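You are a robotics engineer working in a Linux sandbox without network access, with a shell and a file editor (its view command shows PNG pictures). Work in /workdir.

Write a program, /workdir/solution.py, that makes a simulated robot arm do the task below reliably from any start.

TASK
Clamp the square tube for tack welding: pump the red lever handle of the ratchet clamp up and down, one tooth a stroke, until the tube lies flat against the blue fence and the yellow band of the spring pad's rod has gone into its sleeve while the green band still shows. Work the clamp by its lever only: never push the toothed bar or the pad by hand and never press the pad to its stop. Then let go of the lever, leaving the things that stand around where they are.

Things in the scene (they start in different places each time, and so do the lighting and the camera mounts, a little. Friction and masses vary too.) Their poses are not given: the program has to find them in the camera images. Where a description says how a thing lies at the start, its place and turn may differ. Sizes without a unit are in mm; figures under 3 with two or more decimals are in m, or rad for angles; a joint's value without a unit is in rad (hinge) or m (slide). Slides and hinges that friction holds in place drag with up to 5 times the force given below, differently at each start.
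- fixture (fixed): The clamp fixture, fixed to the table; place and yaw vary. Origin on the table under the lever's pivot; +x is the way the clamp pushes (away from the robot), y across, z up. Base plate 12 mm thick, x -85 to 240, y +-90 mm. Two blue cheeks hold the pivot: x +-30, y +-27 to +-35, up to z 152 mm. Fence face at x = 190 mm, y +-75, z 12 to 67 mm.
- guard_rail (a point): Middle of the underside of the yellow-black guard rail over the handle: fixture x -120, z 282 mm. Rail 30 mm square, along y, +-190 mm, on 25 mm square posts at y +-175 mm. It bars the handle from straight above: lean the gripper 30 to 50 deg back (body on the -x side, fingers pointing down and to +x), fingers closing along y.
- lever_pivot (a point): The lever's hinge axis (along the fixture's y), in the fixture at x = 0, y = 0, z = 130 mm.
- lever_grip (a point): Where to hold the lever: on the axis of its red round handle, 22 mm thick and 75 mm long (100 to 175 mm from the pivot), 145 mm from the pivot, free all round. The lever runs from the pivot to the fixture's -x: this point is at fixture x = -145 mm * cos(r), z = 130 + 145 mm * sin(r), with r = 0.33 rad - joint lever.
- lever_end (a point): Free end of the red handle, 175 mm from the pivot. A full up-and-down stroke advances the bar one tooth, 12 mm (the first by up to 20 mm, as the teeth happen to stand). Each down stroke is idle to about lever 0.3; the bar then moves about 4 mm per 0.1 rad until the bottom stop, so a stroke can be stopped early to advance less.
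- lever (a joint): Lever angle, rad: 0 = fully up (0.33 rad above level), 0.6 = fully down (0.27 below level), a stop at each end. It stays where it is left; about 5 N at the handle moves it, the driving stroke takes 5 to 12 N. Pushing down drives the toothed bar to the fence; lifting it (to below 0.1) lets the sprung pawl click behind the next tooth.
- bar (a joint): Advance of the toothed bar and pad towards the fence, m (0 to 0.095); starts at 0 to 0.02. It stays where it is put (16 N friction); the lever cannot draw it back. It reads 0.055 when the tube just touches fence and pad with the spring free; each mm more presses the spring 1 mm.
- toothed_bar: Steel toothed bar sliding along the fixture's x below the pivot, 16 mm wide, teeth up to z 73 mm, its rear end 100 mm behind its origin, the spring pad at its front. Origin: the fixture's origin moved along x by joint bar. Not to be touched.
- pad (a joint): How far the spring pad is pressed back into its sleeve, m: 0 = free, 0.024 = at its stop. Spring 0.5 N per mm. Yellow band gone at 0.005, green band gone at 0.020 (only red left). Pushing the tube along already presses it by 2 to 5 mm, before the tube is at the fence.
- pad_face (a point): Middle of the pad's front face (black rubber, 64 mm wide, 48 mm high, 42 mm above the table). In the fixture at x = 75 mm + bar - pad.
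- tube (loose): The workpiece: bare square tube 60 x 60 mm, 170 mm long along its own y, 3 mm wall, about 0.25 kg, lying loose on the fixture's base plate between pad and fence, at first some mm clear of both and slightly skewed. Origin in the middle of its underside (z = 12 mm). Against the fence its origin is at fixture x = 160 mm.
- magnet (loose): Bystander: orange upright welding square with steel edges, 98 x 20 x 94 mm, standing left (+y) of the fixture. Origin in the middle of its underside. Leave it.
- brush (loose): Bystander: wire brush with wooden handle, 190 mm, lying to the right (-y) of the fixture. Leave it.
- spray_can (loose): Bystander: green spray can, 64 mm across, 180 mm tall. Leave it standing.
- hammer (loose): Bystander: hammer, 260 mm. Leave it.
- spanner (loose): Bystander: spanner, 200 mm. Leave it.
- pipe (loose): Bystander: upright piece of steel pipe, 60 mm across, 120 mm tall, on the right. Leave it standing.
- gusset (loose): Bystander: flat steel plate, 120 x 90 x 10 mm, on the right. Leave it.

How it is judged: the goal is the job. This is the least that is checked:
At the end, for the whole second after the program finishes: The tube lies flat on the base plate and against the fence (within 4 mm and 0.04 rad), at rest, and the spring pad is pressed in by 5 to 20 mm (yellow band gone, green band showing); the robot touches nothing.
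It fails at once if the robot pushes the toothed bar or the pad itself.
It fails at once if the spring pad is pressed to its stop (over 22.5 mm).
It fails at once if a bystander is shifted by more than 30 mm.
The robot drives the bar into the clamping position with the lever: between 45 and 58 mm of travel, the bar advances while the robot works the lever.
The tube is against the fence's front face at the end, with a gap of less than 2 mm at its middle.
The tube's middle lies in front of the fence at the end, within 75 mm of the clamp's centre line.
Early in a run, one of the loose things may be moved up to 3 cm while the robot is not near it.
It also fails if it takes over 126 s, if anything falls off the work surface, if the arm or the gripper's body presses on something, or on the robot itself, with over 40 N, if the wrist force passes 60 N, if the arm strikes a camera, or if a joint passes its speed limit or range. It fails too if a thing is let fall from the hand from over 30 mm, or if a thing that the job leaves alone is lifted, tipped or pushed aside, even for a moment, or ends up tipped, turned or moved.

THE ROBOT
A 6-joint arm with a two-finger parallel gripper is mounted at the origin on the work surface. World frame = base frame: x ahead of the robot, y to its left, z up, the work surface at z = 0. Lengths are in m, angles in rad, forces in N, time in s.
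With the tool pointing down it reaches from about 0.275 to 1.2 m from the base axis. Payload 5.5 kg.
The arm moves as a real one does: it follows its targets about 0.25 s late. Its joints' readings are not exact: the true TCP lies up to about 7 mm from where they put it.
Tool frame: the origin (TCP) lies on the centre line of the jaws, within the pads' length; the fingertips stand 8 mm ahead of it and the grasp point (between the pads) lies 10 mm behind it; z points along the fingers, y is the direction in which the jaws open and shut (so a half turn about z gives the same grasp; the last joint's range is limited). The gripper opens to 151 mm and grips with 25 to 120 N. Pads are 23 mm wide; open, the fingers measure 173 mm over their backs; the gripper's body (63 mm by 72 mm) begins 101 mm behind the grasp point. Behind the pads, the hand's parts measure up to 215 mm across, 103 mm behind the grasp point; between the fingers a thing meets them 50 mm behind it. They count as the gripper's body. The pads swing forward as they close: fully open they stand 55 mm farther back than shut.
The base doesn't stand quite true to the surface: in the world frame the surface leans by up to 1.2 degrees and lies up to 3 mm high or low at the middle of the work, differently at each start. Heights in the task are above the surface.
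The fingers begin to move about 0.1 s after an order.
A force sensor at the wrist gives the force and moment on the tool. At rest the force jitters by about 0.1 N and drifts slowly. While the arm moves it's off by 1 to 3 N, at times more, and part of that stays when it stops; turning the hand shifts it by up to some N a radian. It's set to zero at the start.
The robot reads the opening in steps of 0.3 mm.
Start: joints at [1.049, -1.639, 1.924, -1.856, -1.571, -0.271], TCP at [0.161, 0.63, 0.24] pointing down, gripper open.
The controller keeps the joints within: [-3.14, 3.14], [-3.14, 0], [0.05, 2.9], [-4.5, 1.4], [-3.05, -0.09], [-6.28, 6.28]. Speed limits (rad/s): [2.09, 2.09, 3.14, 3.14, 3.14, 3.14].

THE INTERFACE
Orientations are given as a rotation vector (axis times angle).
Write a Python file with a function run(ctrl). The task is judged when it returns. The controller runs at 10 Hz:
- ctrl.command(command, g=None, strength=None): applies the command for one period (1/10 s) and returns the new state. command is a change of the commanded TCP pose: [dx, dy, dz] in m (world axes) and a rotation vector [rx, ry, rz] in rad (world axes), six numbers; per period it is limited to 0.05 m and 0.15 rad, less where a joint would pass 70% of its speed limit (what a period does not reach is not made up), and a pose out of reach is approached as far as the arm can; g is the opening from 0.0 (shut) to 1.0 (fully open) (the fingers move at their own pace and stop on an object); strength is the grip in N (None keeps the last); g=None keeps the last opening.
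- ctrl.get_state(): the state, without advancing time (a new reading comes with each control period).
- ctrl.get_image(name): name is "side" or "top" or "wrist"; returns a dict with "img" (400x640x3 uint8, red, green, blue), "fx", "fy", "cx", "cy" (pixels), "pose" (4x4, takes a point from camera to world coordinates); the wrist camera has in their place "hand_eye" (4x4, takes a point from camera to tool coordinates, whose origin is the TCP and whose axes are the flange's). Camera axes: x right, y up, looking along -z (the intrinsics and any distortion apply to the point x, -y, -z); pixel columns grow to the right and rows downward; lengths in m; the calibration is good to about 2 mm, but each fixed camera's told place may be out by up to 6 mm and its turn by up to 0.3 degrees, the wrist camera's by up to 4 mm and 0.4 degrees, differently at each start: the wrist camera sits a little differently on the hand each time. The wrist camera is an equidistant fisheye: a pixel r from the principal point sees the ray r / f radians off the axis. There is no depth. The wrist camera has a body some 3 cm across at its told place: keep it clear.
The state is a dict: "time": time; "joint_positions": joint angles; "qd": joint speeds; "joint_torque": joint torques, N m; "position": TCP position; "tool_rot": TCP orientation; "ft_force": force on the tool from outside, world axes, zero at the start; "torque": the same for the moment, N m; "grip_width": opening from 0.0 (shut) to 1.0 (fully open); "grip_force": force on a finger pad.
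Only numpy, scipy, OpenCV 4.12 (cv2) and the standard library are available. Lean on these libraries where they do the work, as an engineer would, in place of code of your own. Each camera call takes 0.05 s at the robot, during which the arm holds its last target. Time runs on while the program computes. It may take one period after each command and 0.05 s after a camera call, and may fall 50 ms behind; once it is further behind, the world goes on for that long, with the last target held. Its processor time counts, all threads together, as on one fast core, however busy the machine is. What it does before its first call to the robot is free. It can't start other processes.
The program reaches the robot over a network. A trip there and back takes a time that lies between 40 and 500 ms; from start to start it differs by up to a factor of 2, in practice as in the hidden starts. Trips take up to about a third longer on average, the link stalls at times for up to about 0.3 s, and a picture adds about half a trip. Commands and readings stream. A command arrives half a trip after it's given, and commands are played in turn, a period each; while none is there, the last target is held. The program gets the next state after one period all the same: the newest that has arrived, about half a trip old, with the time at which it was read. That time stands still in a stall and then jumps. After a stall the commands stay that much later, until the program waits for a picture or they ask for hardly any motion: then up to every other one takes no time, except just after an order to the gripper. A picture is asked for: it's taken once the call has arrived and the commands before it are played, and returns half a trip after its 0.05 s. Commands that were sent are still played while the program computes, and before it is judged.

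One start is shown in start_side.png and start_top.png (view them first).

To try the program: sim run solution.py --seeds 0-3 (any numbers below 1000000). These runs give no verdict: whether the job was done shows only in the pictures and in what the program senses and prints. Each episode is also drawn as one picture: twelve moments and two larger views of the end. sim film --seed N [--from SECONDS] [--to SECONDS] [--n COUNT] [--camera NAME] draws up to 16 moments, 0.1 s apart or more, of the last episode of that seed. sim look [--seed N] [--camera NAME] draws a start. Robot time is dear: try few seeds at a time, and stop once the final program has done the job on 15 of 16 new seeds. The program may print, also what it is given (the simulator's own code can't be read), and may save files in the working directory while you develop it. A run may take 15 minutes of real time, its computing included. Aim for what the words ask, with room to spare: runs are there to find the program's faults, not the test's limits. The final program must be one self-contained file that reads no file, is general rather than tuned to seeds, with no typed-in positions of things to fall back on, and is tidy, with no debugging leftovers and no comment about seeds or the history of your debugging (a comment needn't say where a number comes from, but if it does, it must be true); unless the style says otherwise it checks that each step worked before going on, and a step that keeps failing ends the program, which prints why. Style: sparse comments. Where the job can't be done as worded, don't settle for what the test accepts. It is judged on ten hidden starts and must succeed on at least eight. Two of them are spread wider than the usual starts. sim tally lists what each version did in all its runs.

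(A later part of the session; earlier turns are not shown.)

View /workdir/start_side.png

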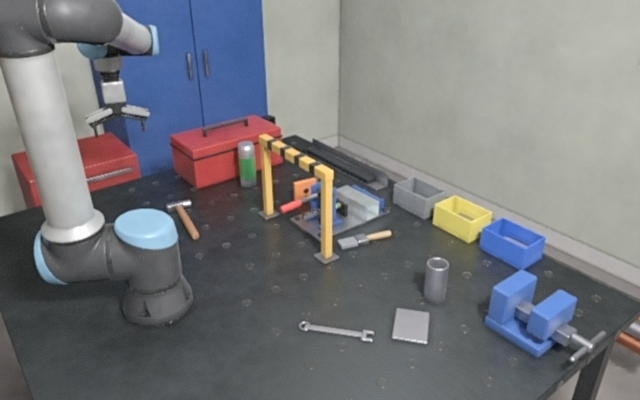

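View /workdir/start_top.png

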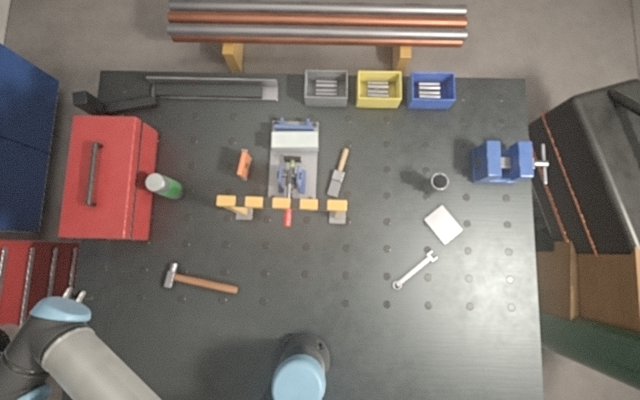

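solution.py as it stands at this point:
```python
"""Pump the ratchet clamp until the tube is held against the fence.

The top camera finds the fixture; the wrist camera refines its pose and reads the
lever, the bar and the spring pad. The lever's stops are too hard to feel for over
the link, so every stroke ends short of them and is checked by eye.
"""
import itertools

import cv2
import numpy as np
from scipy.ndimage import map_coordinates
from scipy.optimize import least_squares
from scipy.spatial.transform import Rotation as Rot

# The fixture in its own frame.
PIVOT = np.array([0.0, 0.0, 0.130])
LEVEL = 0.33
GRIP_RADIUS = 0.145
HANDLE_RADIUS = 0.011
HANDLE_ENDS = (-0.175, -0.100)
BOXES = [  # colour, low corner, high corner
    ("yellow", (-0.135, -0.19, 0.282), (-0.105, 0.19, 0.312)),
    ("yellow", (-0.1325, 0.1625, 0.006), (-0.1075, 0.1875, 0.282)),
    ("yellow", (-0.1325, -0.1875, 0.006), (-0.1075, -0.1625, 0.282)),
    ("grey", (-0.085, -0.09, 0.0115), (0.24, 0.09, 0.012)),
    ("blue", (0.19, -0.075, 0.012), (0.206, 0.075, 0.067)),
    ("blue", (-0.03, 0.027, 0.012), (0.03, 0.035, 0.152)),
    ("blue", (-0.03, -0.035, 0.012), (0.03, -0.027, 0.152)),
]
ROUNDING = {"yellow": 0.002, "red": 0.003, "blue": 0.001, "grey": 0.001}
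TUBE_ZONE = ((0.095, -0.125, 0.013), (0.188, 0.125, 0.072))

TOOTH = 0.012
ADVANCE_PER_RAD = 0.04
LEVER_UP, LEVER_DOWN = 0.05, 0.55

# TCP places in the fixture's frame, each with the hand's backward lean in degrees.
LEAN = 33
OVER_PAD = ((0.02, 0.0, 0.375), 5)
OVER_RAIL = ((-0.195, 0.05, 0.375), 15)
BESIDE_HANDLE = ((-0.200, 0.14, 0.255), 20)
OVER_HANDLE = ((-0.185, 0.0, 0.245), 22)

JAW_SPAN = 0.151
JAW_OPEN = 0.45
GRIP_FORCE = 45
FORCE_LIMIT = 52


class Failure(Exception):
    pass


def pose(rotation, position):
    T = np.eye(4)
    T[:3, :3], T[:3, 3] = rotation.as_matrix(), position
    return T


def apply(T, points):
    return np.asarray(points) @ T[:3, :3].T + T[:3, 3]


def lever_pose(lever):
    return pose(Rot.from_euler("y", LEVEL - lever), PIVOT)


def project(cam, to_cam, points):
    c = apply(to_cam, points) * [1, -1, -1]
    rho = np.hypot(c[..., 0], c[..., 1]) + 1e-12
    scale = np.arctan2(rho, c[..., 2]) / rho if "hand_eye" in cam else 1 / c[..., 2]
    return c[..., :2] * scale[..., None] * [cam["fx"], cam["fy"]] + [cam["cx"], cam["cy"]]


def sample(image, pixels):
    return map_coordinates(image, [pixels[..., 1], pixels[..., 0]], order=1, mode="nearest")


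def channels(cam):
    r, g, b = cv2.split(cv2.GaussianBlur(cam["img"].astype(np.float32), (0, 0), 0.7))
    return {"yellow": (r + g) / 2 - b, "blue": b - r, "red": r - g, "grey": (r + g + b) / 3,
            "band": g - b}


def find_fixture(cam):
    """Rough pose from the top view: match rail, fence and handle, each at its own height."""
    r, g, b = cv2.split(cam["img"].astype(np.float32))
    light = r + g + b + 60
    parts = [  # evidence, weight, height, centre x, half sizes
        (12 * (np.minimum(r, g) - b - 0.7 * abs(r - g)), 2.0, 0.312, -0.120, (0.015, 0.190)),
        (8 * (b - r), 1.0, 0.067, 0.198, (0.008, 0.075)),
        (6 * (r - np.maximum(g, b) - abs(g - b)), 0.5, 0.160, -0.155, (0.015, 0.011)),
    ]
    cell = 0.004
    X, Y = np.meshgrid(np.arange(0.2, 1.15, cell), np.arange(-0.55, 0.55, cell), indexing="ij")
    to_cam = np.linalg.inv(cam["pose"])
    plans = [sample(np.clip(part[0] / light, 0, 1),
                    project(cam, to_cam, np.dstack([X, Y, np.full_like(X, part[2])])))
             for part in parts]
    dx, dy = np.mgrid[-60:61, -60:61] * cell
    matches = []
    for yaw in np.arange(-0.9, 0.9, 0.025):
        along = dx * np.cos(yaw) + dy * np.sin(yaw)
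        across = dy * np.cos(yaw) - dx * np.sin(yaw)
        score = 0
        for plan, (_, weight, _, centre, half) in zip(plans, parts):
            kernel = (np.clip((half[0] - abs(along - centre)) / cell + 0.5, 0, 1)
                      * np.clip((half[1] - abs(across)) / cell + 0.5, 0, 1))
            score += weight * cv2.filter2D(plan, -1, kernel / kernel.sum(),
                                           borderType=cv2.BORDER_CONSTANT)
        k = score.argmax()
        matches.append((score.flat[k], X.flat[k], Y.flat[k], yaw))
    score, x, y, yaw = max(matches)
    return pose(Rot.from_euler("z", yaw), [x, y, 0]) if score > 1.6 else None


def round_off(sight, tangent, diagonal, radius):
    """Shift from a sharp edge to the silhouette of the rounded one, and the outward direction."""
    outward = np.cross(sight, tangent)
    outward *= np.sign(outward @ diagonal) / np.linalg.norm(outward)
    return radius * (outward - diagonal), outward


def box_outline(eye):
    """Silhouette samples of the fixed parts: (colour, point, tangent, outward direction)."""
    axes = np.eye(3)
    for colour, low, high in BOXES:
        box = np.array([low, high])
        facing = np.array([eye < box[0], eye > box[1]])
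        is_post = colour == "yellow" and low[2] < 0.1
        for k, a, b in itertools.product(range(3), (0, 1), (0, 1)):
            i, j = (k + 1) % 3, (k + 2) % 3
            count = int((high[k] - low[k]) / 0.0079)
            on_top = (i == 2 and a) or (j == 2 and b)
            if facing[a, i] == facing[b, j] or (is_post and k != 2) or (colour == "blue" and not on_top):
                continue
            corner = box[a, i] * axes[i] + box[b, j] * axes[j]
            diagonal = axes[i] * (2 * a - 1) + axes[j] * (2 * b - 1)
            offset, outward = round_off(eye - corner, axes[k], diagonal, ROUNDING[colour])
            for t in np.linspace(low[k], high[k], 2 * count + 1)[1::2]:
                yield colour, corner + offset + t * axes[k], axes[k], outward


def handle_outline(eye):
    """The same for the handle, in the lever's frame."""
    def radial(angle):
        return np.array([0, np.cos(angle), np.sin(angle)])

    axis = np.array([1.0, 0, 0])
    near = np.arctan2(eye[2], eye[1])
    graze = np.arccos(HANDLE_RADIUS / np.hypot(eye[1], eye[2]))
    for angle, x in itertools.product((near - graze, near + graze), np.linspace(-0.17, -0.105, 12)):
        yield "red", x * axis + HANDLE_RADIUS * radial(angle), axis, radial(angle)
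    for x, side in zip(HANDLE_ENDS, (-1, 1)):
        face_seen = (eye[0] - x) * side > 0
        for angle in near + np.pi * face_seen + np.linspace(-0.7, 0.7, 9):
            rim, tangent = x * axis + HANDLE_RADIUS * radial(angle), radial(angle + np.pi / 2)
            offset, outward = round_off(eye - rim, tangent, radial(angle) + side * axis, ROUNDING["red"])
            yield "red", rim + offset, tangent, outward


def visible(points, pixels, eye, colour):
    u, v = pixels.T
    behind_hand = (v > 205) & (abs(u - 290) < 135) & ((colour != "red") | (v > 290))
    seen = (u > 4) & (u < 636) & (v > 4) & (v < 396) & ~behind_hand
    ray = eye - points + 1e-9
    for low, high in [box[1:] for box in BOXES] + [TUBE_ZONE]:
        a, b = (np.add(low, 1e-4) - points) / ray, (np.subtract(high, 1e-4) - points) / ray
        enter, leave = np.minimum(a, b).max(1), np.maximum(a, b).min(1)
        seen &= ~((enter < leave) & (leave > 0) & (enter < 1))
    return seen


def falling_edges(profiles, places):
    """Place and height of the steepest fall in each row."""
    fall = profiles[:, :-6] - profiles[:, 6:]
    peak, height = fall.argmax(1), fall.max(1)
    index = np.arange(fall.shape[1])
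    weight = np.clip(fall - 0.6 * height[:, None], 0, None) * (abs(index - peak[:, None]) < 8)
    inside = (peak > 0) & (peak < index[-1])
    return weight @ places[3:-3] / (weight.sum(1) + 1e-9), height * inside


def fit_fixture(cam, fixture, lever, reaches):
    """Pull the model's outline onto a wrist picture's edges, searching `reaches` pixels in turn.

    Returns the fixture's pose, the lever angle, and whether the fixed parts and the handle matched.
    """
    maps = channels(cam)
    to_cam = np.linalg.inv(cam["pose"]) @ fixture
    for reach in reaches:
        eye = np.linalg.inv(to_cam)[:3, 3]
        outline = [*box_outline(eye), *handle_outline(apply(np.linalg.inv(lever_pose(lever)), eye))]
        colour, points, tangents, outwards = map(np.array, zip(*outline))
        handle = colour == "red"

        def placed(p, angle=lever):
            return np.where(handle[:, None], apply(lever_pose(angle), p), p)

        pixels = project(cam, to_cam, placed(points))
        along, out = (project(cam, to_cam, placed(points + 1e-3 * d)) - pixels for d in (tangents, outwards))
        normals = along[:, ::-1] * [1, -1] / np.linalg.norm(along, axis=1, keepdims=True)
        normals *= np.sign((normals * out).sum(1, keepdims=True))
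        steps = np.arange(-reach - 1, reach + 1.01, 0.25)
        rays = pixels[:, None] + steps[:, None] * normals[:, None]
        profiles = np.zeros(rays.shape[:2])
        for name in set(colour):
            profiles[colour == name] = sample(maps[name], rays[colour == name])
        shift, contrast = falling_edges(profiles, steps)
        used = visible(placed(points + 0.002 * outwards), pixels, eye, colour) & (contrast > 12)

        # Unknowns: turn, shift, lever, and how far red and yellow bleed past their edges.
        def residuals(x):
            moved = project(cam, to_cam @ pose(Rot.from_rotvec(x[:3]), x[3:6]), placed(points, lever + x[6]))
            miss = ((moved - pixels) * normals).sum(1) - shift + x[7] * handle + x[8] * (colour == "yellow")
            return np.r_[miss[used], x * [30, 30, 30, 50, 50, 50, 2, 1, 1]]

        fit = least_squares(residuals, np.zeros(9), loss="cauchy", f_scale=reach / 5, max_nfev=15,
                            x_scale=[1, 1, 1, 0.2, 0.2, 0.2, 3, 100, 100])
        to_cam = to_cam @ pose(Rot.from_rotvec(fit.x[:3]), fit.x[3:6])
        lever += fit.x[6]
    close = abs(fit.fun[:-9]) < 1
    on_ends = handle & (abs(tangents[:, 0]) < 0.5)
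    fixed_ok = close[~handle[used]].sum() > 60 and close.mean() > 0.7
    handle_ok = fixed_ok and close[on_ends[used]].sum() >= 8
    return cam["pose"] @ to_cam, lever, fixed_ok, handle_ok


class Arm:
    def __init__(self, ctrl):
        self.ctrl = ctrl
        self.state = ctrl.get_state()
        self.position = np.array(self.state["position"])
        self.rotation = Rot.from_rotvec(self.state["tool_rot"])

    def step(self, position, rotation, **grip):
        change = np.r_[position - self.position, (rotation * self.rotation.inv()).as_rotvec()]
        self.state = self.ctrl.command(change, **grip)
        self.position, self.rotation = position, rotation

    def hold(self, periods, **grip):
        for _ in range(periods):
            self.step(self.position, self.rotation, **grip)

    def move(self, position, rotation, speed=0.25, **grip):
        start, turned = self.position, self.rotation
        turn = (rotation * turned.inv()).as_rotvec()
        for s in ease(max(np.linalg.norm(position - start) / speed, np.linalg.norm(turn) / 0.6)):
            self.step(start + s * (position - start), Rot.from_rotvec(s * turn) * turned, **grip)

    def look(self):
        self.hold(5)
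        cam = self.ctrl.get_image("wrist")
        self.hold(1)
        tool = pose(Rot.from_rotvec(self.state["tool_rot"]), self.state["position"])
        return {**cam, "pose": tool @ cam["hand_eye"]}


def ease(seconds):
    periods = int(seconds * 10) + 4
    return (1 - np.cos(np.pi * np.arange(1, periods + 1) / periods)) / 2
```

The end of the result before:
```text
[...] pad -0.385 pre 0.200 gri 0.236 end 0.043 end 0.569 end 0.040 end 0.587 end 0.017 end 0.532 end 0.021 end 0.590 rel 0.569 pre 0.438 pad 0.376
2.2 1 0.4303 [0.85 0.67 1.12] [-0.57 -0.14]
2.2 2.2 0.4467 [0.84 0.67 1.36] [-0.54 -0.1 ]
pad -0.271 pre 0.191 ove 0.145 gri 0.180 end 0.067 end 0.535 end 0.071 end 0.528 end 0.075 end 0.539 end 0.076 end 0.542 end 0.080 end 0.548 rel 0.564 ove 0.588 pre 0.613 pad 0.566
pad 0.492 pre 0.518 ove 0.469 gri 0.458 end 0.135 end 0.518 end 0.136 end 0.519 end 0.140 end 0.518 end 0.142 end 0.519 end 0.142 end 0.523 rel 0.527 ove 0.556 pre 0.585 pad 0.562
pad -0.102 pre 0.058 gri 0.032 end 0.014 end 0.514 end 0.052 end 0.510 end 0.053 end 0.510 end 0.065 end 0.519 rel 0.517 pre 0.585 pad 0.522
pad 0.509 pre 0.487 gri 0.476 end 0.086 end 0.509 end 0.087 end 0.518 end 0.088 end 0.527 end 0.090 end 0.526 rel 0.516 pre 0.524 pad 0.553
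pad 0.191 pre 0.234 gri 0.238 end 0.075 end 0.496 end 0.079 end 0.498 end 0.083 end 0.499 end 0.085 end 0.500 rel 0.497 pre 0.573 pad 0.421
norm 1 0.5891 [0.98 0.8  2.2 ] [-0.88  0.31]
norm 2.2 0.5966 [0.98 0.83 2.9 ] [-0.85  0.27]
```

```bash
cd /workdir; python3 - <<'E'
s=open('solution.py').read()
s=s.replace('{"yellow": 0.002, "red": 0.003, "blue": 0.001, "grey": 0.001}','{"yellow": 0.002, "red": 0.002, "blue": 0.0015, "grey": 0.001}')
s=s.replace('''            "band": g - b}''','''            "green": g - r, "band": g - b}''')
s=s.replace('''TOOTH = 0.012
ADVANCE_PER_RAD = 0.04
LEVER_UP, LEVER_DOWN = 0.05, 0.55
''','''ROD_TOP = 0.050
GREEN_END = 0.056  # x of the green band's front edge at bar = pad = 0
BANDS = 0.020  # yellow and green together

TOOTH = 0.012
ADVANCE_PER_RAD = 0.04
LEVER_UP, LEVER_DOWN = 0.07, 0.52
BAR_AT_FENCE = 0.055
BAR_GOAL = 0.068
PAD_GOOD = (0.009, 0.018)
''')
s=s.replace('''GRIP_FORCE = 45
FORCE_LIMIT = 52
''','''GRIP_FORCE = 40
FORCE_LIMIT = 50
# The wrist gives along one direction of the tool frame and is stiff across it.
SOFT_AXIS = np.array([0.928, 0.0, -0.372])
COMPLIANCE = 0.00021

MAX_ROUNDS = 4
TIME_LIMIT = 126
''')
s=s.replace('''class Arm:''','''def read_rod(cam, fixture):
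    """Bar travel and pad compression from the coloured bands; None if no green shows."""
    maps = channels(cam)
    x = np.arange(0.020, 0.130, 0.0005)
    strip = np.stack(np.broadcast_arrays(x[:, None], np.linspace(-0.004, 0.004, 5), ROD_TOP), -1)
    pixels = project(cam, np.linalg.inv(cam["pose"]) @ fixture, strip)
    green, band = (sample(maps[name], pixels).mean(1) for name in ("green", "band"))
    span = 16
    k = (green[:-span] - green[span:]).argmax()
    high, low = green[k], green[k + span]
    if high - np.median(green) < 7 or high - low < 20:
        return None
    front = x[k] + 0.0005 * ((green[k:k + span] + green[k + 1:k + span + 1]) / 2 - low).sum() / (high - low)

    bands = (x > front - BANDS) & (x < front)
    peak = np.where(bands, band, -np.inf).argmax()
    bare = np.flatnonzero(band[:peak] < (band[peak] + np.median(band)) / 2)
    sleeve = x[bare[-1]] if len(bare) else x[0]
    pad = max(BANDS - (front - sleeve), 0.0)
    return front - GREEN_END + pad, pad


class Arm:''')
s+='''

class Lever:
    """The hand on the handle. The hand keeps its lean; the handle turns between the pads."""

    def __init__(self, arm, fixture, angle):
        self.arm, self.fixture, self.angle = arm, fixture, angle
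        self.rotation = hand_rotation(fixture, LEAN)
        self.ahead = self.rotation.apply([0, 0, 0.010])
        self.soft = self.rotation.apply(SOFT_AXIS)
        self.radius, self.side, self.load = GRIP_RADIUS, 0.0, 0.0
        self.zero = arm.state["ft_force"]
        self.slip, self.bias = 0.0, None
        self.rate = 0.13

    def target(self):
        """On the handle's arc, preloaded so that the wrist's give does not bind the lever."""
        frame = self.fixture @ lever_pose(self.angle)
        preload = -COMPLIANCE * self.load * (self.soft @ frame[:3, 2]) * self.soft
        return apply(frame, [-self.radius, self.side, 0]) + self.ahead + preload

    def sense(self):
        """The hand's angle and radius about the pivot, and the force in the lever's frame."""
        x, _, z = apply(np.linalg.inv(self.fixture), self.arm.state["position"] - self.ahead) - PIVOT
        angle = LEVEL - np.arctan2(z, -x)
        force = (self.arm.state["ft_force"] - self.zero) @ (self.fixture @ lever_pose(angle))[:3, :3]
        return angle, np.hypot(x, z), force

    def follow(self, **grip):
        _, radius, force = self.sense()
        if np.linalg.norm(force) > FORCE_LIMIT:
            self.arm.step(np.array(self.arm.state["position"]), self.rotation)
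            raise Setback(f"the lever resists with {np.linalg.norm(force):.0f} N")
        self.radius += 0.5 * (radius - self.radius)
        self.side += 5e-6 * force[1]
        self.arm.step(self.target(), self.rotation, **grip)

    def grasp(self):
        self.arm.move(self.target(), self.rotation, speed=0.09, g=0.037 / JAW_SPAN)
        self.arm.hold(7)
        self.zero = self.arm.state["ft_force"]
        centred = False
        for opening in np.arange(0.035, 0.018, -0.0005):
            self.arm.step(self.target(), self.rotation, g=opening / JAW_SPAN, strength=GRIP_FORCE)
            push = self.sense()[2][1]
            slack = self.arm.state["grip_width"] * JAW_SPAN / 2 - HANDLE_RADIUS
            if not centred and abs(push) > 3 and slack > 0:
                self.side, centred = np.sign(push) * (slack + 0.0005), True
        for _ in range(8):
            self.follow(g=0.0)
        self.check_grip()

    def check_grip(self):
        width = self.arm.state["grip_width"] * JAW_SPAN
        if not 0.015 < width < 0.026 or self.arm.state["grip_force"] < 10:
            raise Setback(f"the handle is not in the grip (opening {width * 1000:.0f} mm)")

    def swing(self, end):
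        start, end = self.angle, end - self.slip
        way = np.sign(end - start)
        if way * self.load <= 0:
            for self.load in np.linspace(self.load, way * max(0.65 * abs(self.load), 7), 5)[1:]:
                self.follow()
        before = self.sense()[0]
        for s in [*ease(abs(end - start) / self.rate), 1, 1]:
            angle, _, force = self.sense()
            sliding = way * (angle - before) > 0.002 and way * force[2] > 0
            if sliding or way * force[2] > way * self.load:
                self.load += 0.35 * (force[2] - self.load)
            before = angle
            self.angle = start + s * (end - start)
            self.follow()
        self.check_grip()

    def check_down(self):
        """See that the lever came down with the hand, and allow for creep in the grip."""
        _, seen, _, found = fit_fixture(self.arm.look(), self.fixture, self.angle + self.slip, FINE)
        if not found:
            return
        offset = seen - self.sense()[0]
        if abs(offset) > 0.1:
            raise Setback(f"the lever is {offset:.2f} rad from where the hand took it")
        if self.bias is None:
            self.bias = offset
        self.slip += 0.6 * (offset - self.bias - self.slip)

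    def pump(self, travel, tooth):
        """Advance the bar by `travel`, given the lever angle at which the pawl meets its tooth."""
        while travel > 0.001:
            if tooth > LEVER_DOWN - 0.015:
                tooth -= TOOTH / ADVANCE_PER_RAD
            if self.arm.state["time"] > TIME_LIMIT - 14:
                return
            if tooth < self.angle + self.slip - 0.1 or tooth <= LEVER_UP < self.angle - 0.015:
                self.swing(LEVER_UP)
            end = min(LEVER_DOWN, tooth + travel / ADVANCE_PER_RAD)
            self.swing(end)
            travel -= (end - tooth) * ADVANCE_PER_RAD
            tooth = end
            if end == LEVER_DOWN:
                self.check_down()
                self.rate = 0.2

    def release(self):
        if self.load:
            self.arm.hold(3)
            self.arm.move(self.arm.position + self.target_change_unloaded(), self.rotation)
        self.arm.hold(8, g=JAW_OPEN)
'''
s=s[:s.index("    def release(self):")]+'''    def release(self):
        loaded = self.target()
        self.load = 0.0
        self.arm.move(self.arm.position + self.target() - loaded, self.rotation)
        for _ in range(25):
            self.arm.hold(1, g=JAW_OPEN)
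            if self.arm.state["grip_width"] * JAW_SPAN > 0.045:
                return
        raise Failure("the gripper does not open")


def hand_rotation(fixture, lean):
    return Rot.from_matrix(fixture[:3, :3]) * Rot.from_euler("xy", [180, -lean], degrees=True)


def go(arm, fixture, *places, **options):
    for position, lean in places:
        arm.move(apply(fixture, position), hand_rotation(fixture, lean), **options)


def retry(attempt, complaint):
    for _ in range(3):
        result = attempt()
        if result is not None:
            return result
    raise Failure(complaint)


def inspect_clamp(arm, fixture):
    def attempt():
        cam = arm.look()
        refined, _, found, _ = fit_fixture(cam, fixture, LEVEL, COARSE)
        rod = read_rod(cam, refined) if found else None
        return rod and (refined, *rod)

    return retry(attempt, "the fixture or the green band cannot be made out from above")


def inspect_lever(arm, fixture):
    def attempt():
        cam = arm.look()
        for guess in (0.3, 0.1, 0.5):
            refined, angle, _, found = fit_fixture(cam, fixture, guess, COARSE)
            if found and -0.06 < angle < 0.66:
                return refined, angle
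        return None

    return retry(attempt, "the lever cannot be made out")


def clamp(ctrl):
    arm = Arm(ctrl)
    fixture = retry(lambda: find_fixture(ctrl.get_image("top")), "the fixture is not in the top view")
    arm.move(arm.position + [0, 0, 0.15], arm.rotation, g=JAW_OPEN)
    engaged = False
    for rounds in itertools.count():
        go(arm, fixture, OVER_PAD)
        fixture, bar, pad = inspect_clamp(arm, fixture)
        gap = BAR_AT_FENCE - (bar - pad)
        print(f"bar {bar * 1000:.1f} mm, pad {pad * 1000:.1f} mm, {gap * 1000:.1f} mm to go to the fence")
        if gap < 0.0018 and PAD_GOOD[0] < pad < PAD_GOOD[1]:
            return
        if bar > BAR_GOAL - 0.0015 or pad > PAD_GOOD[1]:
            raise Failure("the bar can go no farther, yet the clamp does not look right")
        if rounds == MAX_ROUNDS or arm.state["time"] > TIME_LIMIT - 30:
            raise Failure("the bar is still short and there are no tries or no time left")

        go(arm, fixture, OVER_RAIL, BESIDE_HANDLE)
        fixture, angle = inspect_lever(arm, fixture)
        go(arm, fixture, OVER_HANDLE)
        lever = Lever(arm, fixture, angle)
        try:
            lever.grasp()
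            # Until a stroke has met a tooth, assume the earliest one, so the bar cannot overrun.
            lever.pump(BAR_GOAL - bar, angle if engaged else min(angle, LEVER_UP))
            engaged = True
        except Setback as setback:
            print(f"letting go: {setback}")
            engaged = False
        lever.release()
        go(arm, fixture, OVER_HANDLE, speed=0.15)
        if arm.state["time"] > TIME_LIMIT - 7:
            raise Failure("no time is left to look at the clamp")
        go(arm, fixture, OVER_RAIL)


def run(ctrl):
    try:
        clamp(ctrl)
        print("the tube is clamped")
    except Failure as failure:
        print(f"stopped: {failure}")
'''
s=s.replace('''class Failure(Exception):
    pass
''','''class Failure(Exception):
    """Ends the program."""


class Setback(Exception):
    """Ends the present grasp; the clamp is looked at afresh."""
''').replace("MAX_ROUNDS = 4","# Edge search ranges in pixels, one per pass.\nCOARSE, FINE = (14, 14, 8, 4, 2.5, 2.5), (4, 2.5, 2.5)\n\nMAX_ROUNDS = 4")
open('solution.py','w').write(s)
E
cat > dbg.py <<'E'

import pickle as _pk
_out=[];_fs=[];_name=[]
_ff=fit_fixture
def fit_fixture(c,F,l,re):
    r=_ff(c,F,l,re)
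    if not _name:_name.append('/workdir/rec/%d_%d.pkl'%(F[0,3]*1e3,F[1,3]*1e3));print(_name[0],'yaw %.2f'%F[1,0])
    _out.append(('x',c,F,l,r));_pk.dump(_out,open(_name[0],'wb'));print('  fit guess %.3f seen %.3f'%(l,r[1]),bool(r[2]),bool(r[3]));return r
_fo=Lever.follow
def follow(s,**k):
    _fs.append(s.sense()[2]);_fo(s,**k)
Lever.follow=follow
def _wrap(n):
    o=getattr(Lever,n)
    def w(s,*a):
        try:o(s,*a)
        finally:
            f=np.array(_fs);_fs.clear();t=s.sense()
            print('  %s %s t=%.1f act %.3f rad %.1f side %.1f slip %.3f max %.0f q2 %.2f q3 %.2f'%(n,np.round(a,3),s.arm.state['time'],t[0],t[1]*1e3,s.side*1e3,s.slip,np.linalg.norm(f,axis=1).max(),*s.arm.state['joint_positions'][1:3]))
            if VERB:
                for k in(0,2):print('      ',' '.join('%3.0f'%v for v in f[::2,k]))
    setattr(Lever,n,w)
_wrap('swing');_wrap('grasp')
E
mkdir -p rec; python3 - <<'E'
from solution import *
import pickle,glob
for n in sorted(glob.glob('d_*.pkl')+glob.glob('old/d_*')):
    o=pickle.load(open(n,'rb'))
    for i in(0,-1):
        tag,c,F,lv,r=o[i];q=read_rod(c,fit_fixture(c,F,LEVEL,COARSE)[0]);print(n,i,q and (np.array([*q,q[0]-q[1]])*1e3).round(1))
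E
(cat solution.py dbg.py; echo VERB=1) > t.py; sim run t.py --seeds 4,6
```

```text
d_130000600.pkl 0 [15.7  0.  15.7]
d_130000600.pkl -1 None
d_22000640.pkl 0 [8.7 0.  8.7]
d_22000640.pkl -1 [62.5  7.7 54.8]
old/d_146000596.pkl 0 [6.5 0.3 6.2]
old/d_146000596.pkl -1 [48.   0.4 47.6]
old/d_162000636.pkl 0 [-0.4  0.  -0.4]
old/d_162000636.pkl -1 [48.   0.8 47.2]
old/d_78000632.pkl 0 [9.1 0.  9.1]
old/d_78000632.pkl -1 [60.   4.8 55.2]
seed 4: ran (87.29 s, 0.64 s of it while the program computed)
  peaks (forces smoothed over 0.04 s; joint_speed as a share of its limit): {'wrist_N': 23.36, 'joint_speed': 0.35}
  printed:
    /workdir/rec/640_-77.pkl yaw -0.25
      fit guess 0.330 seen 0.502 True True
    bar 8.7 mm, pad 0.0 mm, 46.3 mm to go to the fence
      fit guess 0.300 seen 0.490 True True
      grasp [] t=17.9 act 0.491 rad 145.2 side -1.5 slip 0.000 max 8 q2 -2.08 q3 2.73
            -6  -6  -6  -4
             5   6   5   3
      swing [0.07] t=22.1 act 0.086 rad 146.7 side -1.7 slip 0.000 max 18 q2 -2.19 q3 2.64
            -2  -2  -1  -2  -1   1   1   3   4   2   0  -1  -3  -5  -7  -9 -10 -11 -12 -12 -12
             2   1  -0  -2  -5  -8  -9 -10 -12 -12 -12 -12 -12 -12 -13 -13 -13 -13 -13 -12 -12
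      swing [0.52] t=26.5 act 0.511 rad 145.0 side -1.2 slip 0.000 max 19 q2 -2.07 q3 2.74
           -11  -8  -3   8  18  15  13  12   7  -0   0   2   4   4   4   4   3   3   0  -1  -1  -0
           -12 -12 -12 -10  -6  -1   2   4   7   9   9   9   8  10   9   9   8   9  11  13  13  12
      fit guess 0.520 seen 0.525 True True
      swing [0.07] t=30.7 act 0.095 rad 146.3 side -1.6 slip 0.000 max 21 q2 -2.19 q3 2.65
            -1  -1  -3  -6  -4  -4  -2   1   3   1  -4  -7 -11 -15 -16 -17
            12  12  12   8  -0  -3  -5 -10 -12 -13 -13 -13 -12 -13 -13 -13
      swing [0.52] t=33.9 act 0.502 rad 144.5 side -1.3 slip 0.000 max 20 q2 -2.08 q3 2.74
           -15 -12  -5   8  18   8  10   6   1  -7  -3   0   2   5   4   5
           -13 -13 -13 -12  -8   1   3   7   9  13  14  13  14  14  12  13
      fit guess 0.520 seen 0.525 True True
      swing [0.07] t=38.1 act 0.113 rad 145.6 side -1.6 slip 0.001 max 22 q2 -2.18 q3 2.65
             1   1  -1  -7  -7  -4  -2   1   3   0  -4  -7 -13 -15 -16 -17
            12  12  12  11   4  -3  -6 -10 -12 -12 -13 -14 -13 -13 -13 -13
      swing [0.52] t=41.3 act 0.499 rad 143.9 side -1.2 slip 0.001 max 22 q2 -2.08 q3 2.74
           -17 -16 -12   2  16   7  10   7   1  -7  -4  -1   4   5   5   4
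           -13 -13 -13 -12 -10   1   3   6   9  14  14  13  14  13  13  12
      fit guess 0.520 seen 0.531 True True
      swing [0.07] t=45.5 act 0.090 rad 145.2 side -1.6 slip 0.005 max 24 q2 -2.18 q3 2.64
             1   1  -1  -7  -7  -3  -3  -0   3   0  -5 -10 -12 -16 -18 -21
            12  12  12  11   5  -4  -6 -10 -13 -13 -13 -13 -13 -13 -14 -12
      swing [0.52] t=48.7 act 0.496 rad 143.3 side -1.2 slip 0.005 max 21 q2 -2.08 q3 2.74
           -17 -13  -6   9  18   8  10   7   2  -6  -2   2   4   5   4   6
           -13 -13 -13 -11  -8   1   4   7   9  15  14  13  14  14  13  12
      fit guess 0.520 seen 0.528 True True
      swing [0.07] t=52.9 act 0.089 rad 144.6 side -1.6 slip 0.008 max 23 q2 -2.18 q3 2.64
             1   1  -1  -8  -8  -4  -2   1   3  -0  -5  -9 -13 -17 -18 -20
            12  13  13  12   6  -3  -6 -10 -13 -13 -13 -13 -12 -13 -13 -13
      swing [0.353] t=55.2 act 0.318 rad 143.6 side -1.3 slip 0.008 max 22 q2 -2.14 q3 2.70
           -17 -14  -7   8  18   8   9   4  -0  -5  -1   3
           -13 -13 -13 -11  -7   2   4   9  11  15  14  14
      fit guess 0.330 seen 0.361 True False
    bar 55.0 mm, pad 1.4 mm, 1.4 mm to go to the fence
      fit guess 0.300 seen 0.369 True True
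      grasp [] t=71.4 act 0.369 rad 145.2 side -1.3 slip 0.000 max 17 q2 -2.13 q3 2.71
           -13 -14 -13 -11
            10  10   9   8
      swing [0.52] t=73.5 act 0.503 rad 145.0 side -1.2 slip 0.000 max 15 q2 -2.08 q3 2.74
            -9  -8  -7  -6  -6  -6  -7  -7  -4  -3  -1
             7   6   6   6   9  10  12  13  13  12  12
      fit guess 0.520 seen 0.502 True True
      swing [0.07] t=77.7 act 0.111 rad 145.5 side -1.4 slip 0.000 max 18 q2 -2.19 q3 2.65
            -1  -1  -1  -4  -6  -3  -4  -2   2   4   2  -1  -5  -8 -11 -13
            12  12  12   9   7  -1  -3  -6 -11 -12 -12 -13 -12 -13 -13 -12
      swing [0.394] t=80.3 act 0.364 rad 144.9 side -1.1 slip 0.000 max 21 q2 -2.14 q3 2.71
           -13 -11  -7   6  18  13  10   5  -1 -12  -9  -4  -2
           -13 -13 -13 -12  -9  -2   2   6   9  15  15  15  14
      fit guess 0.330 seen 0.382 True False
    bar 67.0 mm, pad 11.5 mm, -0.5 mm to go to the fence
    the tube is clamped
seed 6: ran (79.9 s, 0.62 s of it while the program computed)
  peaks (forces smoothed over 0.04 s; joint_speed as a share of its limit): {'wrist_N': 22.6, 'joint_speed': 0.42}
  printed:
    /workdir/rec/596_-49.pkl yaw -0.07
      fit guess 0.330 seen 0.311 True True
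    bar 18.5 mm, pad 0.1 mm, 36.6 mm to go to the fence
      fit guess 0.300 seen 0.300 True True
      grasp [] t=17.8 act 0.301 rad 145.2 side -0.5 slip 0.000 max 14 q2 -2.49 q3 2.73
            -9  -9 -12 -12
             5   5   6   6
      swing [0.07] t=20.5 act 0.099 rad 145.3 side -0.5 slip 0.000 max 19 q2 -2.49 q3 2.67
           -10  -8  -6  -6  -8  -6  -1  -0   2  -1  -4  -9 -11 -14
             5   4   3   2  -0  -4  -8 -10 -12 -12 -12 -12 -12 -12
      swing [0.52] t=24.9 act 0.501 rad 145.1 side 0.1 slip 0.000 max 19 q2 -2.45 q3 2.78
           -15 -15 -15 -10   0   9   7  10  10   9   2   1   3   4   6   5   6   2   1   1   1   2
           -12 -12 -12 -11  -7  -2   2   4   5   7  10   9  10  10  10   9  10  12  14  13  13  13
      fit guess 0.520 seen 0.521 True True
      swing [0.07] t=29.3 act 0.103 rad 144.9 side -0.5 slip 0.000 max 21 q2 -2.48 q3 2.68
             3   3   3  -3 -12  -6  -4  -3  -0   2  -0  -4  -9 -13 -15 -17
            14  14  13  13  11   0  -3  -8 -11 -12 -12 -12 -13 -13 -12 -13
      swing [0.52] t=32.5 act 0.477 rad 144.6 side 0.1 slip 0.000 max 21 q2 -2.46 q3 2.77
           -17 -17 -16  -9   3   6   8   8   6  -3  -8  -5  -1   3   6   6
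           -12 -12 -13 -11  -5   1   3   5   8  12  15  15  14  15  15  13
      fit guess 0.520 seen 0.526 True True
      swing [0.07] t=36.9 act 0.097 rad 144.4 side -0.5 slip 0.003 max 22 q2 -2.48 q3 2.67
             5   5   5  -2 -12  -6  -6  -3  -0   2  -1  -6 -12 -15 -17 -18
            13  13  13  13  13  -0  -3  -7 -11 -13 -13 -13 -13 -12 -12 -12
      swing [0.52] t=40.0 act 0.484 rad 144.0 side 0.1 slip 0.003 max 21 q2 -2.45 q3 2.77
           -17 -17 -16  -8   3   7   8   8   3  -4  -7  -3   2   6   6   6
           -13 -13 -13 -11  -6   0   2   5  10  13  15  15  14  14  14  14
      fit guess 0.520 seen 0.521 True True
      swing [0.07] t=44.4 act 0.111 rad 143.8 side -0.5 slip 0.003 max 22 q2 -2.48 q3 2.68
             4   4   4  -2 -11  -7  -5  -3  -0   2  -1  -4 -11 -14 -16 -17
            13  13  13  13  13   0  -3  -8 -11 -12 -12 -13 -13 -13 -12 -12
      swing [0.407] t=47.0 act 0.366 rad 143.6 side -0.0 slip 0.003 max 22 q2 -2.48 q3 2.75
           -18 -17 -17  -7   4   8   8   6   2  -8  -5  -0   5
           -13 -13 -13 -11  -6   0   4   7  10  15  15  15  14
      fit guess 0.330 seen 0.420 True True
    bar 56.5 mm, pad 1.4 mm, -0.1 mm to go to the fence
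      fit guess 0.300 seen 0.413 True True
      grasp [] t=63.8 act 0.412 rad 145.1 side 0.0 slip 0.000 max 17 q2 -2.47 q3 2.75
           -10 -13 -13 -13
             9   9   9   9
      swing [0.52] t=65.6 act 0.487 rad 145.2 side 0.2 slip 0.000 max 15 q2 -2.46 q3 2.77
           -11 -10  -9  -7  -4  -4  -4  -6  -5
             8   7   6   6   7   9  10  12  13
      fit guess 0.520 seen 0.504 True True
      swing [0.07] t=70.0 act 0.123 rad 145.0 side -0.4 slip 0.000 max 19 q2 -2.49 q3 2.68
             0  -0  -0  -3 -10  -6  -5  -2   1   4   1   1  -3  -9 -12 -13
            13  13  13  11   8  -1  -3  -7 -10 -14 -13 -13 -13 -13 -13 -12
      swing [0.4] t=72.6 act 0.356 rad 144.9 side 0.2 slip 0.000 max 20 q2 -2.49 q3 2.74
           -14 -14 -14  -9   2   9   9   6   2  -4 -10  -8  -3
           -12 -12 -13 -12  -8  -2   2   4   9  12  15  15  15
      fit guess 0.330 seen 0.410 True True
    bar 67.5 mm, pad 11.5 mm, -1.0 mm to go to the fence
    the tube is clamped
seed 4 drawn, picture: /workdir/pics/film_11_4.png
seed 6 drawn, picture: /workdir/pics/film_11_6.png
2 run
```

View /workdir/pics/film_11_6.png

```bash
cd /workdir; (cat solution.py dbg.py; echo VERB=0; echo "LEVER_UP=.125") > t2.py; sim run t2.py --seeds 7; (cat solution.py dbg.py; echo VERB=0) > t.py;  sim run t.py --seeds 8-12 | grep -v "swing \[0.07"
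```

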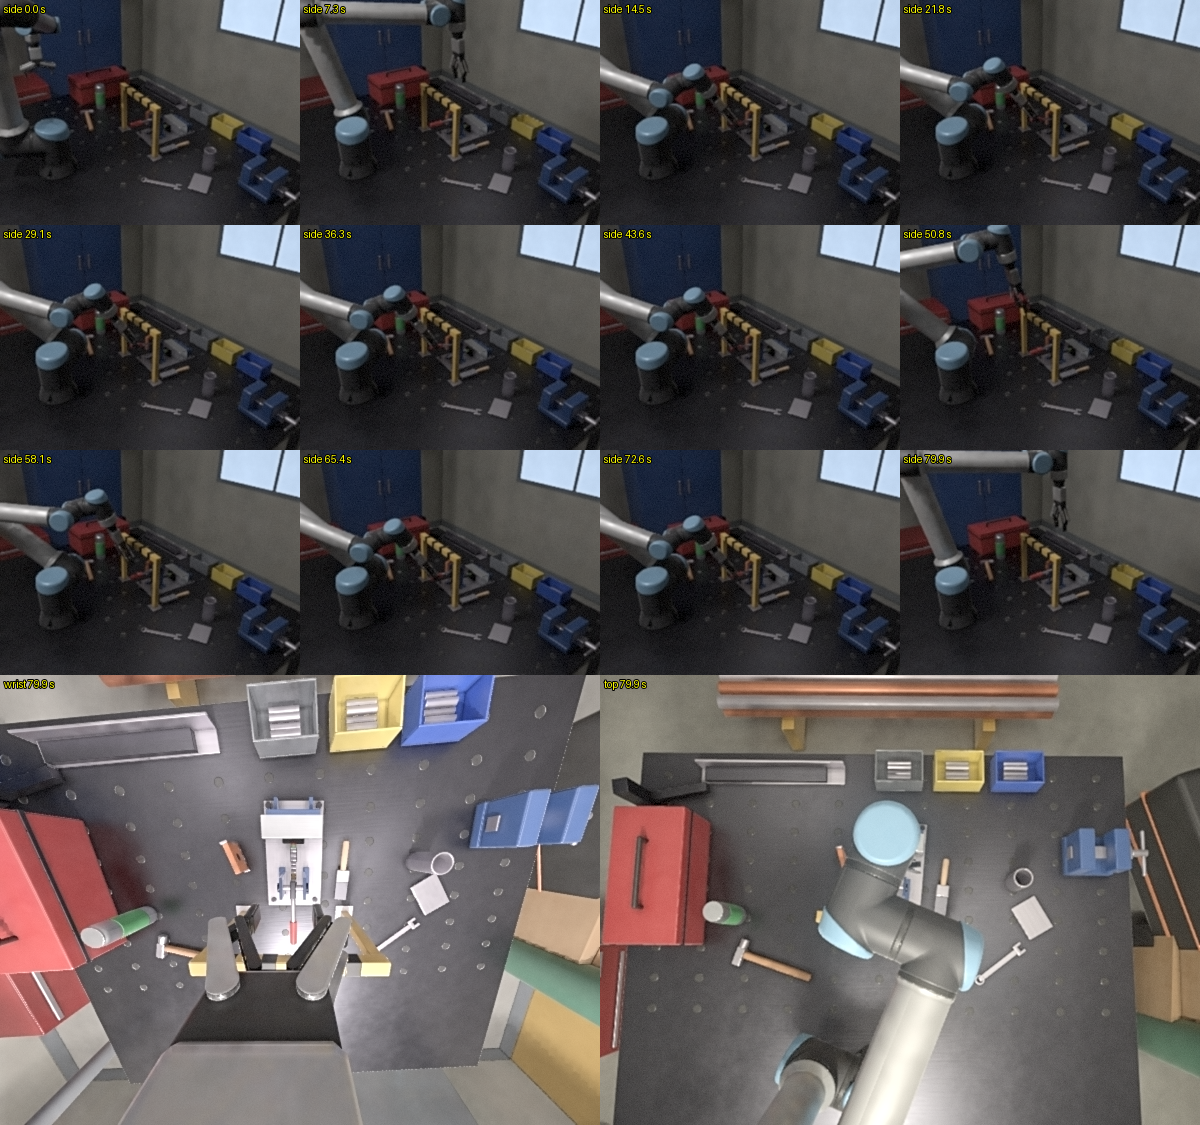

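```text
seed 7: ran (94.24 s, 0.55 s of it while the program computed)
  peaks (forces smoothed over 0.04 s; joint_speed as a share of its limit): {'wrist_N': 26.16, 'joint_speed': 0.41}
  printed:
    /workdir/rec/604_6.pkl yaw -0.17
      fit guess 0.330 seen 0.025 True True
    bar 6.6 mm, pad 0.0 mm, 48.4 mm to go to the fence
      fit guess 0.300 seen 0.116 True True
      grasp [] t=17.1 act 0.116 rad 145.2 side -2.4 slip 0.000 max 19 q2 -2.35 q3 2.70
      swing [0.52] t=21.2 act 0.507 rad 144.3 side -2.1 slip 0.000 max 14 q2 -2.24 q3 2.79
      fit guess 0.520 seen 0.515 True True
      swing [0.125] t=25.2 act 0.158 rad 144.7 side -2.4 slip 0.000 max 18 q2 -2.34 q3 2.71
      swing [0.52] t=28.1 act 0.493 rad 144.0 side -2.3 slip 0.000 max 21 q2 -2.25 q3 2.79
      fit guess 0.520 seen 0.515 True True
      swing [0.125] t=32.1 act 0.159 rad 144.5 side -2.4 slip 0.001 max 18 q2 -2.34 q3 2.71
      swing [0.52] t=35.0 act 0.492 rad 143.8 side -2.2 slip 0.001 max 21 q2 -2.25 q3 2.79
      fit guess 0.520 seen 0.528 True True
      swing [0.125] t=39.1 act 0.150 rad 144.2 side -2.4 slip 0.009 max 18 q2 -2.34 q3 2.71
      swing [0.52] t=42.0 act 0.483 rad 143.3 side -2.2 slip 0.009 max 24 q2 -2.25 q3 2.79
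      fit guess 0.520 seen 0.512 True True
      swing [0.125] t=46.0 act 0.175 rad 143.7 side -2.4 slip 0.007 max 19 q2 -2.33 q3 2.71
      swing [0.452] t=48.6 act 0.407 rad 143.2 side -2.3 slip 0.007 max 22 q2 -2.28 q3 2.77
      fit guess 0.330 seen 0.455 True True
    bar 35.0 mm, pad 0.4 mm, 20.4 mm to go to the fence
      fit guess 0.300 seen 0.489 True True
      grasp [] t=65.6 act 0.489 rad 145.1 side -0.0 slip 0.000 max 8 q2 -2.27 q3 2.79
      swing [0.52] t=66.8 act 0.499 rad 145.3 side -0.0 slip 0.000 max 6 q2 -2.27 q3 2.79
      fit guess 0.520 seen 0.469 True True
      swing [0.125] t=70.8 act 0.154 rad 145.0 side 0.0 slip 0.000 max 15 q2 -2.35 q3 2.71
      swing [0.52] t=73.7 act 0.496 rad 145.1 side 0.4 slip 0.000 max 26 q2 -2.27 q3 2.79
      fit guess 0.520 seen 0.473 True True
      swing [0.125] t=77.8 act 0.153 rad 144.8 side 0.1 slip 0.002 max 16 q2 -2.35 q3 2.71
      swing [0.52] t=80.6 act 0.492 rad 144.8 side 0.4 slip 0.002 max 25 q2 -2.27 q3 2.79
      fit guess 0.520 seen 0.472 True True
      swing [0.125] t=84.7 act 0.153 rad 144.6 side 0.1 slip 0.004 max 15 q2 -2.35 q3 2.71
      swing [0.414] t=87.1 act 0.380 rad 144.5 side 0.5 slip 0.004 max 24 q2 -2.31 q3 2.77
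      fit guess 0.330 seen 0.386 True True
    bar 67.5 mm, pad 11.5 mm, -1.0 mm to go to the fence
    the tube is clamped
seed 7 drawn, picture: /workdir/pics/film_12_7.png
1 run
seed 8: ran (84.67 s, 0.63 s of it while the program computed)
  peaks (forces smoothed over 0.04 s; joint_speed as a share of its limit): {'wrist_N': 24.99, 'joint_speed': 0.37}
  printed:
    /workdir/rec/620_58.pkl yaw 0.17
      fit guess 0.330 seen 0.238 True False
    bar 9.0 mm, pad 0.0 mm, 46.0 mm to go to the fence
      fit guess 0.300 seen 0.206 True True
      grasp [] t=17.0 act 0.207 rad 145.3 side -1.6 slip 0.000 max 18 q2 -2.36 q3 2.70
      swing [0.52] t=23.4 act 0.509 rad 145.1 side -1.2 slip 0.000 max 18 q2 -2.29 q3 2.77
      fit guess 0.520 seen 0.503 True True
      swing [0.52] t=30.8 act 0.494 rad 144.7 side -1.3 slip 0.000 max 22 q2 -2.30 q3 2.76
      fit guess 0.520 seen 0.496 True True
      swing [0.52] t=38.3 act 0.501 rad 144.2 side -1.3 slip -0.004 max 23 q2 -2.29 q3 2.76
      fit guess 0.520 seen 0.511 True True
      swing [0.52] t=45.8 act 0.493 rad 143.7 side -1.3 slip 0.001 max 23 q2 -2.29 q3 2.76
      fit guess 0.520 seen 0.504 True True
      swing [0.346] t=52.4 act 0.312 rad 143.5 side -1.5 slip 0.002 max 24 q2 -2.35 q3 2.72
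      fit guess 0.330 seen 0.363 True True
    bar 55.0 mm, pad 1.6 mm, 1.6 mm to go to the fence
      fit guess 0.300 seen 0.351 True True
      grasp [] t=68.7 act 0.352 rad 145.2 side -1.4 slip 0.000 max 20 q2 -2.34 q3 2.73
      swing [0.52] t=70.9 act 0.501 rad 145.3 side -1.1 slip 0.000 max 14 q2 -2.30 q3 2.76
      fit guess 0.520 seen 0.499 True True
      swing [0.376] t=77.6 act 0.345 rad 144.9 side -1.2 slip 0.000 max 21 q2 -2.35 q3 2.73
      fit guess 0.330 seen 0.385 True True
    bar 68.0 mm, pad 11.4 mm, -1.6 mm to go to the fence
    the tube is clamped
seed 9: ran (84.5 s, 0.63 s of it while the program computed)
  peaks (forces smoothed over 0.04 s; joint_speed as a share of its limit): {'wrist_N': 21.62, 'joint_speed': 0.38}
  printed:
    /workdir/rec/600_14.pkl yaw 0.15
      fit guess 0.330 seen -0.061 True True
    bar 1.7 mm, pad 0.0 mm, 53.3 mm to go to the fence
      fit guess 0.300 seen 0.060 True True
      grasp [] t=17.3 act 0.060 rad 145.1 side 1.0 slip 0.000 max 19 q2 -2.50 q3 2.66
      swing [0.52] t=21.8 act 0.505 rad 146.0 side 1.3 slip 0.000 max 15 q2 -2.46 q3 2.77
      fit guess 0.520 seen 0.515 True True
      swing [0.52] t=29.3 act 0.489 rad 145.4 side 1.2 slip 0.000 max 22 q2 -2.46 q3 2.76
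      fit guess 0.520 seen 0.522 True True
      swing [0.52] t=36.9 act 0.481 rad 144.7 side 1.2 slip 0.004 max 22 q2 -2.46 q3 2.76
      fit guess 0.520 seen 0.515 True True
      swing [0.52] t=44.5 act 0.485 rad 144.0 side 1.2 slip 0.004 max 22 q2 -2.46 q3 2.76
      fit guess 0.520 seen 0.517 True True
      swing [0.518] t=52.1 act 0.483 rad 143.3 side 1.1 slip 0.005 max 21 q2 -2.46 q3 2.76
      fit guess 0.330 seen 0.520 True True
    bar 60.5 mm, pad 5.0 mm, -0.5 mm to go to the fence
      fit guess 0.300 seen 0.520 True True
      grasp [] t=69.3 act 0.520 rad 145.0 side 1.0 slip 0.000 max 15 q2 -2.45 q3 2.77
      swing [0.407] t=77.2 act 0.389 rad 144.5 side 1.5 slip 0.000 max 21 q2 -2.49 q3 2.74
      fit guess 0.330 seen 0.404 True True
    bar 67.5 mm, pad 11.4 mm, -1.1 mm to go to the fence
    the tube is clamped
seed 10: ran (84.93 s, 0.63 s of it while the program computed)
  peaks (forces smoothed over 0.04 s; joint_speed as a share of its limit): {'wrist_N': 21.4, 'joint_speed': 0.37}
  printed:
    /workdir/rec/640_-153.pkl yaw -0.20
      fit guess 0.330 seen -0.022 True True
    bar 1.8 mm, pad 0.0 mm, 53.2 mm to go to the fence
      fit guess 0.300 seen 0.103 True True
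      grasp [] t=17.5 act 0.103 rad 145.2 side -4.5 slip 0.000 max 17 q2 -2.21 q3 2.64
      swing [0.52] t=23.1 act 0.513 rad 145.5 side -4.5 slip 0.000 max 19 q2 -2.11 q3 2.73
      fit guess 0.520 seen 0.488 True True
      swing [0.52] t=30.4 act 0.501 rad 145.0 side -4.6 slip 0.000 max 21 q2 -2.12 q3 2.73
      fit guess 0.520 seen 0.474 True True
      swing [0.52] t=37.9 act 0.512 rad 144.6 side -4.6 slip -0.008 max 20 q2 -2.11 q3 2.73
      fit guess 0.520 seen 0.507 True True
      swing [0.52] t=45.4 act 0.503 rad 144.1 side -4.6 slip 0.003 max 20 q2 -2.11 q3 2.73
      fit guess 0.520 seen 0.496 True True
      swing [0.52] t=52.7 act 0.498 rad 143.5 side -4.6 slip 0.008 max 20 q2 -2.11 q3 2.73
      fit guess 0.520 seen 0.496 True True
      fit guess 0.330 seen 0.505 True True
    bar 59.5 mm, pad 4.8 mm, 0.3 mm to go to the fence
      fit guess 0.300 seen 0.504 True True
      grasp [] t=70.2 act 0.504 rad 145.1 side -5.0 slip 0.000 max 14 q2 -2.12 q3 2.73
      swing [0.52] t=71.3 act 0.513 rad 145.2 side -4.9 slip 0.000 max 11 q2 -2.11 q3 2.73
      fit guess 0.520 seen 0.509 True True
      swing [0.416] t=78.2 act 0.398 rad 145.0 side -4.5 slip 0.000 max 21 q2 -2.16 q3 2.71
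      fit guess 0.330 seen 0.414 True True
    bar 67.5 mm, pad 11.7 mm, -0.8 mm to go to the fence
    the tube is clamped
seed 11: ran (79.54 s, 0.64 s of it while the program computed)
  peaks (forces smoothed over 0.04 s; joint_speed as a share of its limit): {'wrist_N': 21.17, 'joint_speed': 0.31}
  printed:
    /workdir/rec/600_98.pkl yaw -0.27
      fit guess 0.330 seen 0.115 True True
    bar 13.1 mm, pad 0.0 mm, 41.9 mm to go to the fence
      fit guess 0.300 seen 0.097 True True
      grasp [] t=17.2 act 0.099 rad 145.2 side 1.9 slip 0.000 max 18 q2 -2.08 q3 2.64
      swing [0.52] t=22.8 act 0.507 rad 145.1 side 1.6 slip 0.000 max 17 q2 -1.95 q3 2.72
      fit guess 0.520 seen 0.487 True True
      swing [0.52] t=30.4 act 0.491 rad 144.8 side 1.7 slip 0.000 max 21 q2 -1.96 q3 2.71
      fit guess 0.520 seen 0.492 True True
      swing [0.52] t=38.0 act 0.487 rad 144.4 side 1.7 slip 0.003 max 20 q2 -1.96 q3 2.71
      fit guess 0.520 seen 0.492 True True
      swing [0.52] t=45.6 act 0.483 rad 144.1 side 1.7 slip 0.006 max 21 q2 -1.96 q3 2.71
      fit guess 0.520 seen 0.492 True True
      fit guess 0.330 seen 0.511 True True
    bar 60.5 mm, pad 4.9 mm, -0.6 mm to go to the fence
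      fit guess 0.300 seen 0.486 True True
      grasp [] t=64.1 act 0.487 rad 145.2 side 1.7 slip 0.000 max 12 q2 -1.96 q3 2.71
      swing [0.52] t=65.3 act 0.497 rad 145.3 side 1.6 slip 0.000 max 10 q2 -1.95 q3 2.71
      fit guess 0.520 seen 0.528 True True
      swing [0.374] t=72.2 act 0.326 rad 145.7 side 1.2 slip 0.000 max 21 q2 -2.02 q3 2.69
      fit guess 0.330 seen 0.401 True True
    bar 68.0 mm, pad 11.6 mm, -1.4 mm to go to the fence
    the tube is clamped
seed 12: ran (86.47 s, 0.64 s of it while the program computed)
  peaks (forces smoothed over 0.04 s; joint_speed as a share of its limit): {'wrist_N': 19.08, 'joint_speed': 0.3}
  printed:
    /workdir/rec/544_170.pkl yaw -0.20
      fit guess 0.330 seen 0.436 True True
    bar -0.6 mm, pad 0.0 mm, 55.6 mm to go to the fence
      fit guess 0.300 seen 0.422 True True
      grasp [] t=17.1 act 0.423 rad 145.2 side -1.6 slip 0.000 max 8 q2 -2.08 q3 2.72
      swing [0.52] t=25.2 act 0.509 rad 144.9 side -1.8 slip 0.000 max 18 q2 -2.04 q3 2.74
      fit guess 0.520 seen 0.532 True True
      swing [0.52] t=32.6 act 0.486 rad 144.5 side -1.7 slip 0.000 max 20 q2 -2.05 q3 2.73
      fit guess 0.520 seen 0.538 True True
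      swing [0.52] t=40.2 act 0.495 rad 143.9 side -1.7 slip 0.004 max 19 q2 -2.05 q3 2.73
      fit guess 0.520 seen 0.536 True True
      swing [0.52] t=47.6 act 0.492 rad 143.4 side -1.7 slip 0.007 max 19 q2 -2.05 q3 2.73
      fit guess 0.520 seen 0.528 True True
      swing [0.52] t=55.1 act 0.494 rad 142.8 side -1.7 slip 0.005 max 19 q2 -2.05 q3 2.73
      fit guess 0.520 seen 0.541 True True
      swing [0.284] t=61.3 act 0.233 rad 143.1 side -1.4 slip 0.011 max 20 q2 -2.13 q3 2.68
      fit guess 0.330 seen 0.306 True True
    bar 64.0 mm, pad 8.8 mm, -0.2 mm to go to the fence
      fit guess 0.300 seen 0.287 True True
      grasp [] t=77.6 act 0.285 rad 145.0 side -1.6 slip 0.000 max 19 q2 -2.12 q3 2.69
      swing [0.387] t=79.3 act 0.359 rad 145.1 side -1.8 slip 0.000 max 19 q2 -2.10 q3 2.71
      fit guess 0.330 seen 0.396 True True
    bar 67.0 mm, pad 11.1 mm, -0.9 mm to go to the fence
    the tube is clamped
seed 8 drawn, picture: /workdir/pics/film_17_8.png
seed 9 drawn, picture: /workdir/pics/film_17_9.png
seed 10 drawn, picture: /workdir/pics/film_17_10.png
seed 11 drawn, picture: /workdir/pics/film_17_11.png
seed 12 drawn, picture: /workdir/pics/film_17_12.png
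5 run
```

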